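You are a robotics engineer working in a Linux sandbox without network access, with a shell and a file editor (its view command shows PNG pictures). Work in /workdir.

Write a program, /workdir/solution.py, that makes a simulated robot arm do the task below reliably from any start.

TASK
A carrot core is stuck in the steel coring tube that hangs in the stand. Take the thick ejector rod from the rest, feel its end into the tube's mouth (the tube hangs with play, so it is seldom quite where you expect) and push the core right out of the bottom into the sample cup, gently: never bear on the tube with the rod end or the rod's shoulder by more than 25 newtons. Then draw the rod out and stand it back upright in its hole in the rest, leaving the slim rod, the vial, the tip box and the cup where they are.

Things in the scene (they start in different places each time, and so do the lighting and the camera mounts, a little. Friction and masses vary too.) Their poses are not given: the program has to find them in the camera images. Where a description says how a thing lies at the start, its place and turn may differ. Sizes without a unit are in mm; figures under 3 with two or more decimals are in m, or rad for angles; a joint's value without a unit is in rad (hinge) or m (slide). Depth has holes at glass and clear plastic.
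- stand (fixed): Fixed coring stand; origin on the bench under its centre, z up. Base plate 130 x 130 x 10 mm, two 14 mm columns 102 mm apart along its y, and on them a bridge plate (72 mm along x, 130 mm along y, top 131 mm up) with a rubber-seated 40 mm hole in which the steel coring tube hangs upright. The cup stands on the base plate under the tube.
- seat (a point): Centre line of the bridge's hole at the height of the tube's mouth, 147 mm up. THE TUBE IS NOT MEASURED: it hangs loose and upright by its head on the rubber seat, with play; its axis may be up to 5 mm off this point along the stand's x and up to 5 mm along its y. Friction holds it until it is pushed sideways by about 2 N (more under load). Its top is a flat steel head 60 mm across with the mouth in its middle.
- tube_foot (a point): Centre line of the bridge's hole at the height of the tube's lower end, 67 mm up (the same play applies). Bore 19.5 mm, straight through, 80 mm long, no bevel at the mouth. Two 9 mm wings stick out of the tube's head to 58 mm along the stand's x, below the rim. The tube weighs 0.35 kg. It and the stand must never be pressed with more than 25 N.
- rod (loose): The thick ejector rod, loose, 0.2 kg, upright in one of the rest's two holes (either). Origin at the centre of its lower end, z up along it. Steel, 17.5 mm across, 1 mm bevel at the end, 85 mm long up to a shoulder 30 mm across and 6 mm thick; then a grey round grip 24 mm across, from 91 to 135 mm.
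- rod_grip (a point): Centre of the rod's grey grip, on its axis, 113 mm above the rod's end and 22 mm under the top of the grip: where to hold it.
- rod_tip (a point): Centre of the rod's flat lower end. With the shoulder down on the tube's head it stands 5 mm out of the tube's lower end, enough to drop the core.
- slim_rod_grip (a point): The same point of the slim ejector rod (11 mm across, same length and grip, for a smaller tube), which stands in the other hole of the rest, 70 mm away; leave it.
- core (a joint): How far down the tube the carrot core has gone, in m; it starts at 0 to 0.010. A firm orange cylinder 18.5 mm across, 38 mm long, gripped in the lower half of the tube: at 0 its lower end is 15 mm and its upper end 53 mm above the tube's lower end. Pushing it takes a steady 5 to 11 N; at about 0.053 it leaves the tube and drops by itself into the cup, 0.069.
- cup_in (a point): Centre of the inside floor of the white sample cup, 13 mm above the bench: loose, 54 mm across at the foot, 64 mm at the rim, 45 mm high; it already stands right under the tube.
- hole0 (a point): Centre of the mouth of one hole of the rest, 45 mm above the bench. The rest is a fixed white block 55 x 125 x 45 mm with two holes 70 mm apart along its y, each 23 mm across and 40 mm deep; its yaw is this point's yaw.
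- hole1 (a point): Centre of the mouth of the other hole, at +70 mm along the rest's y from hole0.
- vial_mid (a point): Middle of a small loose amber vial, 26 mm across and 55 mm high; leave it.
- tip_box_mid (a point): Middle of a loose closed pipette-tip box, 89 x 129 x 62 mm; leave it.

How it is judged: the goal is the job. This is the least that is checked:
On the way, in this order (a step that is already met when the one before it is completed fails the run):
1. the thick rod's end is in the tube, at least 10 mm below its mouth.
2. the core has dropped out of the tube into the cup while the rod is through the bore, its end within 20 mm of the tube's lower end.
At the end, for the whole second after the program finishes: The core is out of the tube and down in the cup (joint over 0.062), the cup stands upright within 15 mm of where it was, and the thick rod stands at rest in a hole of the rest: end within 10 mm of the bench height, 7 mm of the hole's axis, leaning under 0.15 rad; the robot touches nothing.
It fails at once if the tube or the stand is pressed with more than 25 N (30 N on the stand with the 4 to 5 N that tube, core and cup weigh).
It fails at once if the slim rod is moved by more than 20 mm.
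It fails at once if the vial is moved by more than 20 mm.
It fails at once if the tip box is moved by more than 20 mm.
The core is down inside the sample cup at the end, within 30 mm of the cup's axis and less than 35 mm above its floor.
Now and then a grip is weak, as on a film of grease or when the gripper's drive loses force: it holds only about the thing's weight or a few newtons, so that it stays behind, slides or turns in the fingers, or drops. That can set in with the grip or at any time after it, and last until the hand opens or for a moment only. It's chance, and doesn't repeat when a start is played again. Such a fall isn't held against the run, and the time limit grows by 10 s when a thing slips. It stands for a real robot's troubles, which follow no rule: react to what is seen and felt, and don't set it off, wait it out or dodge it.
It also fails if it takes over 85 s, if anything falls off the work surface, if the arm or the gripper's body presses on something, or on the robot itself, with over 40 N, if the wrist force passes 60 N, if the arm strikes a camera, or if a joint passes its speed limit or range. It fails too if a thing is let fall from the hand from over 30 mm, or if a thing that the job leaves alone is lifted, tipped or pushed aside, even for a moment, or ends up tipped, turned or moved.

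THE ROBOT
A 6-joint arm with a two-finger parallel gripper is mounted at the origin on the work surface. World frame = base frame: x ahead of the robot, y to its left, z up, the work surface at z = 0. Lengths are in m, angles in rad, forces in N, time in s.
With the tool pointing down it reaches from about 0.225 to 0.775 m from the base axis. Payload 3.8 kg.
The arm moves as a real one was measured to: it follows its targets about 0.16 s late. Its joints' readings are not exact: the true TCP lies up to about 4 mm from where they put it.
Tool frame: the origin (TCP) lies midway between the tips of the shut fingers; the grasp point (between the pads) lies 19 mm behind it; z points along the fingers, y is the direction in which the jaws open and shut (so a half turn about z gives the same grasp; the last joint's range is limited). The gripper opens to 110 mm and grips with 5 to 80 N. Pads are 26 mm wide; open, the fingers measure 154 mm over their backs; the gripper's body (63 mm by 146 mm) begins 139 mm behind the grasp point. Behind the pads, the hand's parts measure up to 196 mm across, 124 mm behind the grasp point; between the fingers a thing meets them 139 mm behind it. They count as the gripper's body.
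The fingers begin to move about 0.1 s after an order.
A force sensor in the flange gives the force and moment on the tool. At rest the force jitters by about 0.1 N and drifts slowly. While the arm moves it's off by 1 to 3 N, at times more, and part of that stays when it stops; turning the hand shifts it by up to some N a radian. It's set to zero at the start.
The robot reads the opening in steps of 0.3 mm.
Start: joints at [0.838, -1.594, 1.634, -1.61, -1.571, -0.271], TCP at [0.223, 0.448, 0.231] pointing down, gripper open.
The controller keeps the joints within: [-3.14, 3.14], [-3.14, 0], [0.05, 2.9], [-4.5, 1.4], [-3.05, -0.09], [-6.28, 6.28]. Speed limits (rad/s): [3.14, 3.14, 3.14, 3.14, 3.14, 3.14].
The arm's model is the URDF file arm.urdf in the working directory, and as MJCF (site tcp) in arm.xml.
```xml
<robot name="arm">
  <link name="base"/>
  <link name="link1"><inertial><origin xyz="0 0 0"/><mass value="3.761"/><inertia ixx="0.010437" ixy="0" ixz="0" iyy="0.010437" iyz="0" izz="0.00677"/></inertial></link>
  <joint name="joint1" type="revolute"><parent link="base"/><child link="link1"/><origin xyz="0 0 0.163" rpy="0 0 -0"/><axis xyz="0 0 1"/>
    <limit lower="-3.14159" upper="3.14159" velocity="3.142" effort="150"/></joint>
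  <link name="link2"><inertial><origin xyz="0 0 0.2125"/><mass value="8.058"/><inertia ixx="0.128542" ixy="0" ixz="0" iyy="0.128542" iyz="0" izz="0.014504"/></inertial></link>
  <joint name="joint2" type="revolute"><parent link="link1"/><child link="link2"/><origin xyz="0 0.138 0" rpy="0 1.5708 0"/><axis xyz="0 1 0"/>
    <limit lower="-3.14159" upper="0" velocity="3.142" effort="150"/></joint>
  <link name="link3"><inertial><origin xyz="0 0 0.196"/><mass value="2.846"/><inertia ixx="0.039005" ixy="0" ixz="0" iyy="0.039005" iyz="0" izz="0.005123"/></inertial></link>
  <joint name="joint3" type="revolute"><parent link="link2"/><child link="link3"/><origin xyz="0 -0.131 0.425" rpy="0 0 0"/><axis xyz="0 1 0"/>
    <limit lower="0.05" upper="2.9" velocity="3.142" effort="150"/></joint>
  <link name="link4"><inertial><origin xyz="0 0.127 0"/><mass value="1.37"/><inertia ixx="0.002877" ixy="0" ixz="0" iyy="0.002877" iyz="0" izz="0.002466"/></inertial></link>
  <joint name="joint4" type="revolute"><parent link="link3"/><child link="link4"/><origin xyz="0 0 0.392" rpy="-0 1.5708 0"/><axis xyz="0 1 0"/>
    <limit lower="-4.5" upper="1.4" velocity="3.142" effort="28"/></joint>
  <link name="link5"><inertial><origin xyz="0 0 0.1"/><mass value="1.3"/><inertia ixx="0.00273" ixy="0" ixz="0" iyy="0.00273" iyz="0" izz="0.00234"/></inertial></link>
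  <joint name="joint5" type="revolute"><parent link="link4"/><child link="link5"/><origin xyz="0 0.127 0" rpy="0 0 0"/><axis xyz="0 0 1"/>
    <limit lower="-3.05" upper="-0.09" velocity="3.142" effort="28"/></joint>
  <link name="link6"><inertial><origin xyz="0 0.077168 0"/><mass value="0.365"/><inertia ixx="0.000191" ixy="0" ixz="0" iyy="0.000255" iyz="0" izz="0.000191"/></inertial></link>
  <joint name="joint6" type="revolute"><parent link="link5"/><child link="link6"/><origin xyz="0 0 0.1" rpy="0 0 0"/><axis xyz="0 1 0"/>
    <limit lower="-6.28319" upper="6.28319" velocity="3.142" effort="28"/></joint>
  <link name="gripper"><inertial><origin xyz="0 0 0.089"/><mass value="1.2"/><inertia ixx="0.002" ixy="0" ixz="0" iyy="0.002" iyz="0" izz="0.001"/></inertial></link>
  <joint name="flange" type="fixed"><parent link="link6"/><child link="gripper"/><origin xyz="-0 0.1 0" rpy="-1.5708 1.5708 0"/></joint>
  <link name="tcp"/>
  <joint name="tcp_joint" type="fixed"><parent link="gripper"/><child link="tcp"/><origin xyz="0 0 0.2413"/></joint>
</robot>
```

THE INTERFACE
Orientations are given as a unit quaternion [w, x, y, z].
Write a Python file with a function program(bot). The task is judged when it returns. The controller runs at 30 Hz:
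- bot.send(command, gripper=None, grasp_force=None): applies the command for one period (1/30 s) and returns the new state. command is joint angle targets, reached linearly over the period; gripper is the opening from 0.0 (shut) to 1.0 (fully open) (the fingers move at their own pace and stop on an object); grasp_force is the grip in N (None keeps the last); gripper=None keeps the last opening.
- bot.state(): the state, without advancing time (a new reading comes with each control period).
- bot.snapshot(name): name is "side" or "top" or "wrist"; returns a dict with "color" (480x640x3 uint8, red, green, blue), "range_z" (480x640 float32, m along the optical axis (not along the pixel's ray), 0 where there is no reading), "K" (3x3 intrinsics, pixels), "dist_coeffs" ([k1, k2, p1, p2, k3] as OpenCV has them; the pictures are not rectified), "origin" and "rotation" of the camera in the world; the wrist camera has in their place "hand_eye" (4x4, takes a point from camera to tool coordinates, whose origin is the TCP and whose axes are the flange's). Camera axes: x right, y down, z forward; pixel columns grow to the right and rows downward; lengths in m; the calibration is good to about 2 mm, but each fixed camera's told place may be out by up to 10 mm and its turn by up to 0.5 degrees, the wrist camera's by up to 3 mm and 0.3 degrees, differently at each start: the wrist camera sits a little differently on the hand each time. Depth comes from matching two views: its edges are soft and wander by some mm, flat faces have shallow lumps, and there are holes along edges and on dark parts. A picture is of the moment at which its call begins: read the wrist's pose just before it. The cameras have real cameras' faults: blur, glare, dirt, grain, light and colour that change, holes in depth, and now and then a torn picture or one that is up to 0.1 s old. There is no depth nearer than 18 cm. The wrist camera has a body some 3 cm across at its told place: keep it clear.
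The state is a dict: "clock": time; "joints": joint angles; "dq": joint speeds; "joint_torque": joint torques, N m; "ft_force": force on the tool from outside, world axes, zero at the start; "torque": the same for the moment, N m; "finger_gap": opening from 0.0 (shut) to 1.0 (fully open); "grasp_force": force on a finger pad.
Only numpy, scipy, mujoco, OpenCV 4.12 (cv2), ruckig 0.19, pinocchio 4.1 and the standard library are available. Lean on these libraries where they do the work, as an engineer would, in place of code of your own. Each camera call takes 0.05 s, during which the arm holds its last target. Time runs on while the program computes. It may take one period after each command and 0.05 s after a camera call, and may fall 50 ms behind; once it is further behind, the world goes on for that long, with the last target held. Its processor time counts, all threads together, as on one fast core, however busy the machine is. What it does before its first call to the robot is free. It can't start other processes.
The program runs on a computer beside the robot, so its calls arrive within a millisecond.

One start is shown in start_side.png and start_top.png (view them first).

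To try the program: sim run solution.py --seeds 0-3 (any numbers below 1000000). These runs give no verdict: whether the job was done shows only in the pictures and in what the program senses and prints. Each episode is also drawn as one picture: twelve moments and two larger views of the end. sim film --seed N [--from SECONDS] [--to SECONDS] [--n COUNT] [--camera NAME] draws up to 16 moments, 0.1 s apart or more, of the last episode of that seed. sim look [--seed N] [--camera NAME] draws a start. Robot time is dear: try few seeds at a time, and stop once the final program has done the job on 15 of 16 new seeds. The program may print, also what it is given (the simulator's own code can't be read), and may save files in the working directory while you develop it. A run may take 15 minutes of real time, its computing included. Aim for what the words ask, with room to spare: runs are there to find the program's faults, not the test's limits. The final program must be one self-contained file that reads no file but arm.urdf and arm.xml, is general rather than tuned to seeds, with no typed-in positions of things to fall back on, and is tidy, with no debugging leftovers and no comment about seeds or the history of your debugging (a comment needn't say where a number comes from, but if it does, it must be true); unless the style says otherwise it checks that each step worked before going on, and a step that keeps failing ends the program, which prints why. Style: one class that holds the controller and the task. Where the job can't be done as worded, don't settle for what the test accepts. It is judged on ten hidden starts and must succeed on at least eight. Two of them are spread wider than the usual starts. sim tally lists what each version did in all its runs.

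View /workdir/start_side.png

View /workdir/start_top.png

```bash
cd /workdir; ls -la; cat arm.xml; sim --help; sim run --help; nproc; python -V
```

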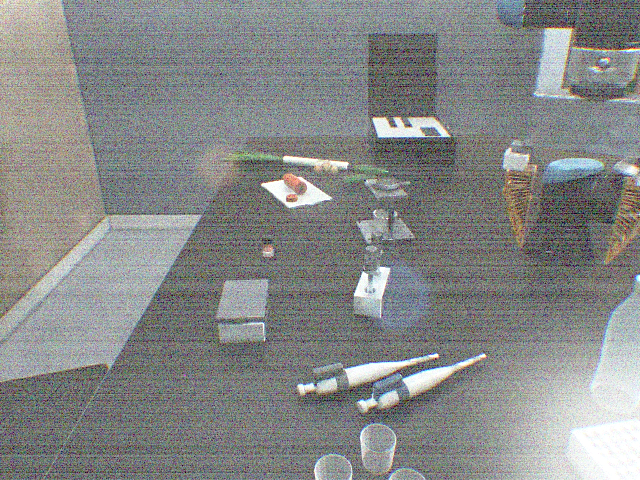

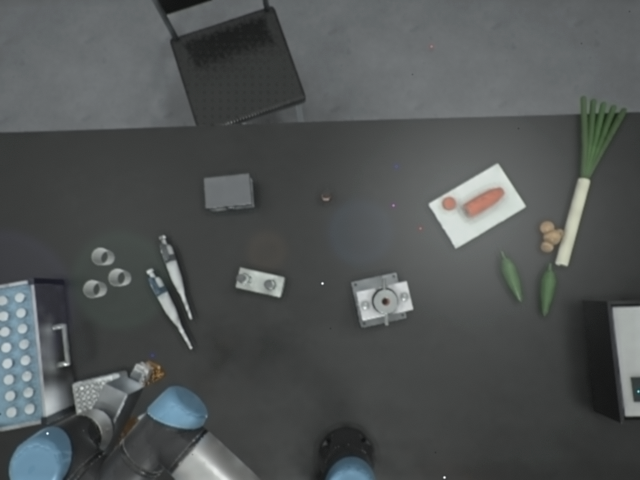

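```text
total 1068
drwxr-xr-x  3 agent agent   4096 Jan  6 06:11 .
drwxr-xr-x 23 root  root    4096 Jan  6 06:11 ..
-rw-r--r--  1 agent agent   2853 Jan  1  1970 arm.urdf
-rw-r--r--  1 agent agent   1907 Jan  1  1970 arm.xml
drwxr-xr-x  2 agent agent   4096 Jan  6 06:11 pics
-rw-r--r--  1 agent agent 772446 Jan  1  1970 start_side.png
-rw-r--r--  1 agent agent 297110 Jan  1  1970 start_top.png
<mujoco model="arm">
  <compiler angle="radian" eulerseq="XYZ"/>
  <worldbody>
    <body name="link1" pos="0 0 0.163" euler="0 0 -0">
      <joint name="joint1" axis="0 0 1" range="-3.14159 3.14159" armature="2.93"/>
      <inertial pos="0 0 0" mass="3.761" fullinertia="0.010437 0.010437 0.00677 0 0 0"/>
      <body name="link2" pos="0 0.138 0" euler="0 1.5708 0">
        <joint name="joint2" axis="0 1 0" range="-3.14159 0" armature="2.94"/>
        <inertial pos="0 0 0.2125" mass="8.058" fullinertia="0.128542 0.128542 0.014504 0 0 0"/>
        <body name="link3" pos="0 -0.131 0.425" euler="0 0 0">
          <joint name="joint3" axis="0 1 0" range="0.05 2.9" armature="2.6"/>
          <inertial pos="0 0 0.196" mass="2.846" fullinertia="0.039005 0.039005 0.005123 0 0 0"/>
          <body name="link4" pos="0 0 0.392" euler="-0 1.5708 0">
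            <joint name="joint4" axis="0 1 0" range="-4.5 1.4" armature="0.307"/>
            <inertial pos="0 0.127 0" mass="1.37" fullinertia="0.002877 0.002877 0.002466 0 0 0"/>
            <body name="link5" pos="0 0.127 0" euler="0 0 0">
              <joint name="joint5" axis="0 0 1" range="-3.05 -0.09" armature="0.302"/>
              <inertial pos="0 0 0.1" mass="1.3" fullinertia="0.00273 0.00273 0.00234 0 0 0"/>
              <body name="link6" pos="0 0 0.1" euler="0 0 0">
                <joint name="joint6" axis="0 1 0" range="-6.28319 6.28319" armature="0.292"/>
                <inertial pos="0 0.077168 0" mass="0.365" fullinertia="0.000191 0.000255 0.000191 0 0 0"/>
                <body name="gripper" pos="-0 0.1 0" euler="-1.5708 1.5708 0">
                  <inertial pos="0 0 0.089" mass="1.2" diaginertia="0.002 0.002 0.001"/>
                  <site name="tcp" pos="0 0 0.2413"/>
                </body>
              </body>
            </body>
          </body>
        </body>
      </body>
    </body>
  </worldbody>
</mujoco>usage: sim [-h] {run,look,film,tally} ...

positional arguments:
  {run,look,film,tally}

options:
  -h, --help            show this help message and exit
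usage: sim run [-h] [--seeds SEEDS] [--film] program

positional arguments:
  program

options:
  -h, --help     show this help message and exit
  --seeds SEEDS
  --film
4
Python 3.13.15
```

```bash
cd /workdir; sim look --help; sim film --help; for s in 1 2 3; do sim look --seed $s --camera top; done; sim look --seed 1 --camera wrist; ls pics
```

```text
usage: sim look [-h] [--seed SEED] [--camera CAMERA]

options:
  -h, --help       show this help message and exit
  --seed SEED
  --camera CAMERA
usage: sim film [-h] [--seed SEED] [--from START] [--to STOP] [--n N]
                [--camera CAMERA]

options:
  -h, --help       show this help message and exit
  --seed SEED
  --from START
  --to STOP
  --n N
  --camera CAMERA
picture: /workdir/pics/look_1.png
picture: /workdir/pics/look_2.png
picture: /workdir/pics/look_3.png
picture: /workdir/pics/look_4.png
look_1.png
look_2.png
look_3.png
look_4.png
```

View /workdir/pics/look_1.png

View /workdir/pics/look_2.png

View /workdir/pics/look_3.png

View /workdir/pics/look_4.png

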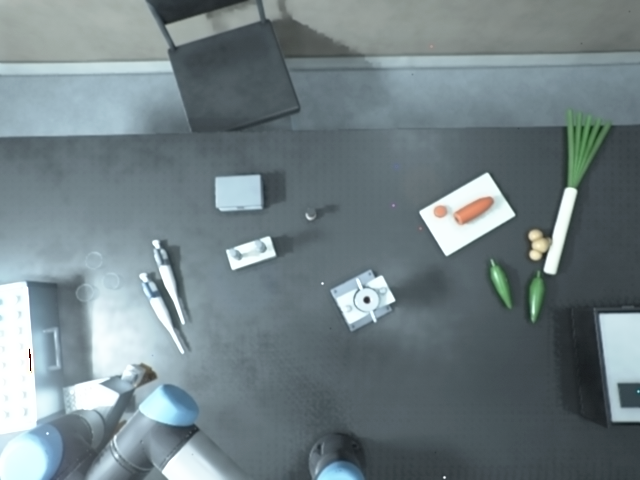

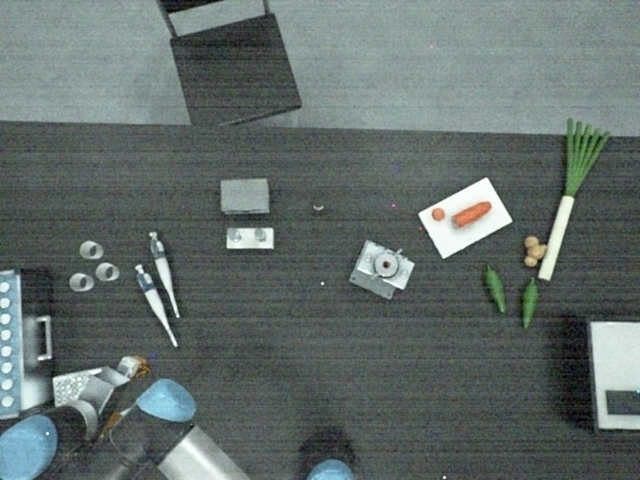

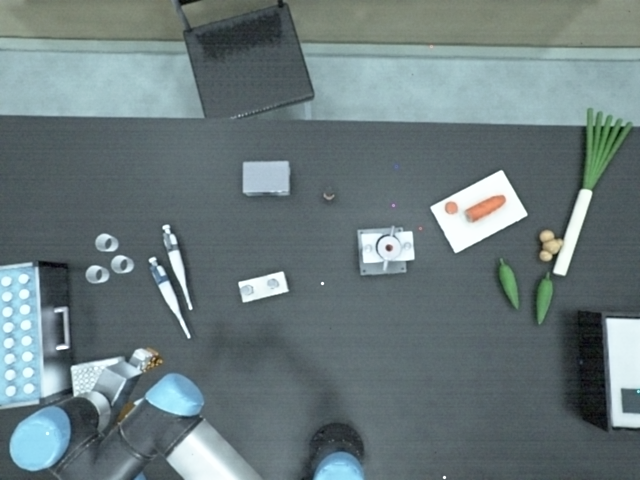

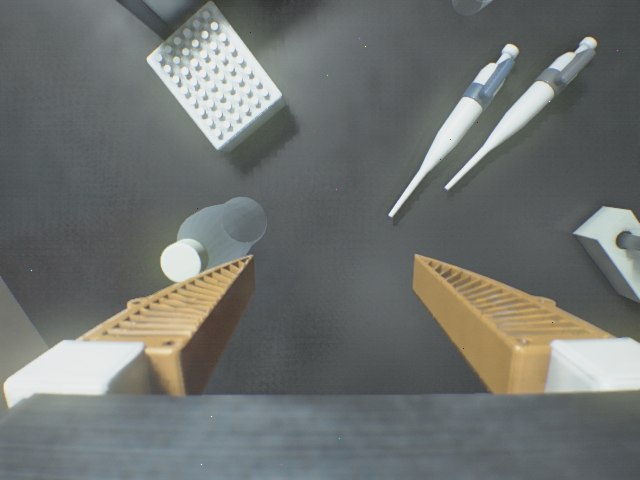

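```bash
cd /workdir; mkdir -p data; cat > cap0.py <<'E'
import pickle, numpy as np, os, time
def program(bot):
    d={'state':bot.state()}
    for n in ('top','side','wrist'):
        d[n]=[bot.snapshot(n) for _ in range(3 if n=='top' else 1)]
    k=len(os.listdir('data'))
    pickle.dump(d,open(f'data/s0_{time.time():.3f}.pkl','wb'))
    np.set_printoptions(precision=4,suppress=True)
    print(d['state'])
    for n in ('top','side','wrist'):
        print(n,{k:v for k,v in d[n][0].items() if k not in('color','range_z')})
E
sim run cap0.py --seeds 0-5; ls data
```

```text
seed 0: ran (1.55 s)
  peaks (forces smoothed over 0.04 s; joint_speed as a share of its limit): {'wrist_N': 0.03, 'joint_speed': 0.0}
  printed:
    {'clock': 0.0, 'joints': array([ 0.8377, -1.5943,  1.6338, -1.6103, -1.5708, -0.2713]), 'dq': array([ 0.001 , -0.0006, -0.0034, -0.0001, -0.0025, -0.0001]), 'joint_torque': array([  0.0038, -23.3034, -24.582 ,  -2.8298,  -0.0049,   0.0019]), 'ft_force': array([0., 0., 0.]), 'torque': array([-0.    , -0.0004,  0.0002]), 'grasp_force': 0.0, 'finger_gap': 1.0009049773755656}
    top {'K': array([[439.7733,   0.    , 319.5   ],
           [  0.    , 439.7733, 239.5   ],
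           [  0.    ,   0.    ,   1.    ]]), 'dist_coeffs': array([-0.05,  0.06,  0.  ,  0.  ,  0.  ]), 'origin': array([0.4412, 0.0325, 1.2413]), 'rotation': array([ 0.0475, -0.7019,  0.709 , -0.0491])}
    side {'K': array([[489.59,   0.  , 316.41],
           [  0.  , 489.59, 217.19],
           [  0.  ,   0.  ,   1.  ]]), 'dist_coeffs': array([0., 0., 0., 0., 0.]), 'origin': array([0.5519, 1.0765, 0.5726]), 'rotation': array([ 0.0055, -0.0278,  0.8392, -0.5431])}
    wrist {'K': array([[333.7333,   0.    , 319.5   ],
           [  0.    , 338.4667, 239.5   ],
           [  0.    ,   0.    ,   1.    ]]), 'dist_coeffs': array([-0.0428, -0.001 ,  0.    ,  0.    ,  0.    ]), 'hand_eye': array([[-0.0006,  0.9776,  0.2105, -0.0687],
           [-1.    , -0.0006,  0.0002,  0.0119],
           [ 0.0003, -0.2105,  0.9776, -0.2203],
           [ 0.    ,  0.    ,  0.    ,  1.    ]])}
seed 1: ran (1.55 s)
  peaks (forces smoothed over 0.04 s; joint_speed as a share of its limit): {'wrist_N': 0.03, 'joint_speed': 0.0}
  printed:
    {'clock': 0.0, 'joints': array([ 0.8377, -1.5943,  1.6338, -1.6103, -1.5708, -0.2713]), 'dq': array([-0.0005,  0.0005, -0.003 ,  0.0007,  0.0019,  0.0018]), 'joint_torque': array([  0.0048, -23.3095, -24.5797,  -2.8291,   0.0003,   0.0044]), 'ft_force': array([0., 0., 0.]), 'torque': array([0.0047, 0.0032, 0.0018]), 'grasp_force': 0.0, 'finger_gap': 1.0009049773755656}
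    top {'K': array([[439.7733,   0.    , 319.5   ],
           [  0.    , 439.7733, 239.5   ],
           [  0.    ,   0.    ,   1.    ]]), 'dist_coeffs': array([-0.05,  0.06,  0.  ,  0.  ,  0.  ]), 'origin': array([0.4188, 0.0445, 1.2592]), 'rotation': array([ 0.0533, -0.698 ,  0.7123, -0.0498])}
    side {'K': array([[489.59,   0.  , 316.41],
           [  0.  , 489.59, 217.19],
           [  0.  ,   0.  ,   1.  ]]), 'dist_coeffs': array([0., 0., 0., 0., 0.]), 'origin': array([0.5515, 1.0904, 0.5875]), 'rotation': array([ 0.016 , -0.0073,  0.8414, -0.5401])}
    wrist {'K': array([[333.7333,   0.    , 319.5   ],
           [  0.    , 338.4667, 239.5   ],
           [  0.    ,   0.    ,   1.    ]]), 'dist_coeffs': array([-0.0428, -0.001 ,  0.    ,  0.    ,  0.    ]), 'hand_eye': array([[-0.0006,  0.9776,  0.2105, -0.0687],
           [-1.    , -0.0006,  0.0002,  0.0119],
           [ 0.0003, -0.2105,  0.9776, -0.2203],
           [ 0.    ,  0.    ,  0.    ,  1.    ]])}
seed 2: ran (1.55 s)
  peaks (forces smoothed over 0.04 s; joint_speed as a share of its limit): {'wrist_N': 0.03, 'joint_speed': 0.0}
  printed:
    {'clock': 0.0, 'joints': array([ 0.8377, -1.5943,  1.6338, -1.6103, -1.5708, -0.2713]), 'dq': array([-0.0008, -0.0009,  0.0003,  0.0016,  0.0008, -0.0018]), 'joint_torque': array([  0.0039, -23.3136, -24.5821,  -2.8299,  -0.0044,  -0.0033]), 'ft_force': array([0., 0., 0.]), 'torque': array([-0.0001,  0.0007,  0.0005]), 'grasp_force': 0.0, 'finger_gap': 1.0009049773755656}
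    top {'K': array([[439.7733,   0.    , 319.5   ],
           [  0.    , 439.7733, 239.5   ],
           [  0.    ,   0.    ,   1.    ]]), 'dist_coeffs': array([-0.05,  0.06,  0.  ,  0.  ,  0.  ]), 'origin': array([0.4337, 0.0596, 1.269 ]), 'rotation': array([-0.0417,  0.7108, -0.6997,  0.0592])}
    side {'K': array([[489.59,   0.  , 316.41],
           [  0.  , 489.59, 217.19],
           [  0.  ,   0.  ,   1.  ]]), 'dist_coeffs': array([0., 0., 0., 0., 0.]), 'origin': array([0.5489, 1.0968, 0.6099]), 'rotation': array([ 0.0158, -0.0263,  0.8447, -0.5343])}
    wrist {'K': array([[333.7333,   0.    , 319.5   ],
           [  0.    , 338.4667, 239.5   ],
           [  0.    ,   0.    ,   1.    ]]), 'dist_coeffs': array([-0.0428, -0.001 ,  0.    ,  0.    ,  0.    ]), 'hand_eye': array([[-0.0006,  0.9776,  0.2105, -0.0687],
           [-1.    , -0.0006,  0.0002,  0.0119],
           [ 0.0003, -0.2105,  0.9776, -0.2203],
           [ 0.    ,  0.    ,  0.    ,  1.    ]])}
seed 3: ran (1.55 s)
  peaks (forces smoothed over 0.04 s; joint_speed as a share of its limit): {'wrist_N': 0.03, 'joint_speed': 0.0}
  printed:
    {'clock': 0.0, 'joints': array([ 0.8377, -1.5943,  1.6338, -1.6103, -1.5708, -0.2713]), 'dq': array([-0.0012,  0.0013, -0.0009,  0.0021, -0.001 , -0.0012]), 'joint_torque': array([ -0.    , -23.3205, -24.5832,  -2.8247,  -0.0022,  -0.0006]), 'ft_force': array([0., 0., 0.]), 'torque': array([-0.0037,  0.0006,  0.0028]), 'grasp_force': 0.0, 'finger_gap': 1.0009049773755656}
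    top {'K': array([[439.7733,   0.    , 319.5   ],
           [  0.    , 439.7733, 239.5   ],
           [  0.    ,   0.    ,   1.    ]]), 'dist_coeffs': array([-0.05,  0.06,  0.  ,  0.  ,  0.  ]), 'origin': array([0.4463, 0.043 , 1.2691]), 'rotation': array([-0.0416,  0.7141, -0.6978,  0.0369])}
    side {'K': array([[489.59,   0.  , 316.41],
           [  0.  , 489.59, 217.19],
           [  0.  ,   0.  ,   1.  ]]), 'dist_coeffs': array([0., 0., 0., 0., 0.]), 'origin': array([0.5313, 1.1042, 0.5752]), 'rotation': array([ 0.0103, -0.0222,  0.8309, -0.5559])}
    wrist {'K': array([[333.7333,   0.    , 319.5   ],
           [  0.    , 338.4667, 239.5   ],
           [  0.    ,   0.    ,   1.    ]]), 'dist_coeffs': array([-0.0428, -0.001 ,  0.    ,  0.    ,  0.    ]), 'hand_eye': array([[-0.0006,  0.9776,  0.2105, -0.0687],
           [-1.    , -0.0006,  0.0002,  0.0119],
           [ 0.0003, -0.2105,  0.9776, -0.2203],
           [ 0.    ,  0.    ,  0.    ,  1.    ]])}
seed 4: ran (1.55 s)
  peaks (forces smoothed over 0.04 s; joint_speed as a share of its limit): {'wrist_N': 0.03, 'joint_speed': 0.0}
  printed:
    {'clock': 0.0, 'joints': array([ 0.8377, -1.5943,  1.6338, -1.6103, -1.5708, -0.2713]), 'dq': array([-0.0003,  0.0007, -0.0018, -0.0002, -0.0016,  0.0004]), 'joint_torque': array([  0.003 , -23.3172, -24.5832,  -2.828 ,  -0.0086,  -0.0025]), 'ft_force': array([0., 0., 0.]), 'torque': array([ 0.0007, -0.0012,  0.0058]), 'grasp_force': 0.0, 'finger_gap': 1.0009049773755656}
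    top {'K': array([[439.7733,   0.    , 319.5   ],
           [  0.    , 439.7733, 239.5   ],
           [  0.    ,   0.    ,   1.    ]]), 'dist_coeffs': array([-0.05,  0.06,  0.  ,  0.  ,  0.  ]), 'origin': array([0.4206, 0.0309, 1.2609]), 'rotation': array([-0.0577,  0.708 , -0.7023,  0.0469])}
    side {'K': array([[489.59,   0.  , 316.41],
           [  0.  , 489.59, 217.19],
           [  0.  ,   0.  ,   1.  ]]), 'dist_coeffs': array([0., 0., 0., 0., 0.]), 'origin': array([0.567 , 1.0619, 0.6021]), 'rotation': array([-0.0004, -0.0069,  0.8444, -0.5356])}
    wrist {'K': array([[333.7333,   0.    , 319.5   ],
           [  0.    , 338.4667, 239.5   ],
           [  0.    ,   0.    ,   1.    ]]), 'dist_coeffs': array([-0.0428, -0.001 ,  0.    ,  0.    ,  0.    ]), 'hand_eye': array([[-0.0006,  0.9776,  0.2105, -0.0687],
           [-1.    , -0.0006,  0.0002,  0.0119],
           [ 0.0003, -0.2105,  0.9776, -0.2203],
           [ 0.    ,  0.    ,  0.    ,  1.    ]])}
seed 5: ran (1.55 s)
  peaks (forces smoothed over 0.04 s; joint_speed as a share of its limit): {'wrist_N': 0.03, 'joint_speed': 0.0}
  printed:
    {'clock': 0.0, 'joints': array([ 0.8377, -1.5943,  1.6338, -1.6103, -1.5708, -0.2713]), 'dq': array([ 0.0005,  0.0025, -0.0022, -0.0012,  0.0001, -0.0001]), 'joint_torque': array([  0.0035, -23.3257, -24.5879,  -2.8259,  -0.0098,   0.0022]), 'ft_force': array([0., 0., 0.]), 'torque': array([-0.0056, -0.002 , -0.0005]), 'grasp_force': 0.0, 'finger_gap': 1.0009049773755656}
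    top {'K': array([[439.7733,   0.    , 319.5   ],
           [  0.    , 439.7733, 239.5   ],
           [  0.    ,   0.    ,   1.    ]]), 'dist_coeffs': array([-0.05,  0.06,  0.  ,  0.  ,  0.  ]), 'origin': array([0.4308, 0.0551, 1.2497]), 'rotation': array([ 0.0406, -0.6992,  0.7117, -0.0535])}
    side {'K': array([[489.59,   0.  , 316.41],
           [  0.  , 489.59, 217.19],
           [  0.  ,   0.  ,   1.  ]]), 'dist_coeffs': array([0., 0., 0., 0., 0.]), 'origin': array([0.5324, 1.0867, 0.5951]), 'rotation': array([ 0.0219, -0.0101,  0.8379, -0.5453])}
    wrist {'K': array([[333.7333,   0.    , 319.5   ],
           [  0.    , 338.4667, 239.5   ],
           [  0.    ,   0.    ,   1.    ]]), 'dist_coeffs': array([-0.0428, -0.001 ,  0.    ,  0.    ,  0.    ]), 'hand_eye': array([[-0.0006,  0.9776,  0.2105, -0.0687],
           [-1.    , -0.0006,  0.0002,  0.0119],
           [ 0.0003, -0.2105,  0.9776, -0.2203],
           [ 0.    ,  0.    ,  0.    ,  1.    ]])}
6 run
s0_1799215980.522.pkl
s0_1799215981.329.pkl
s0_1799215982.289.pkl
s0_1799215983.874.pkl
s0_1799215990.676.pkl
s0_1799215991.861.pkl
```

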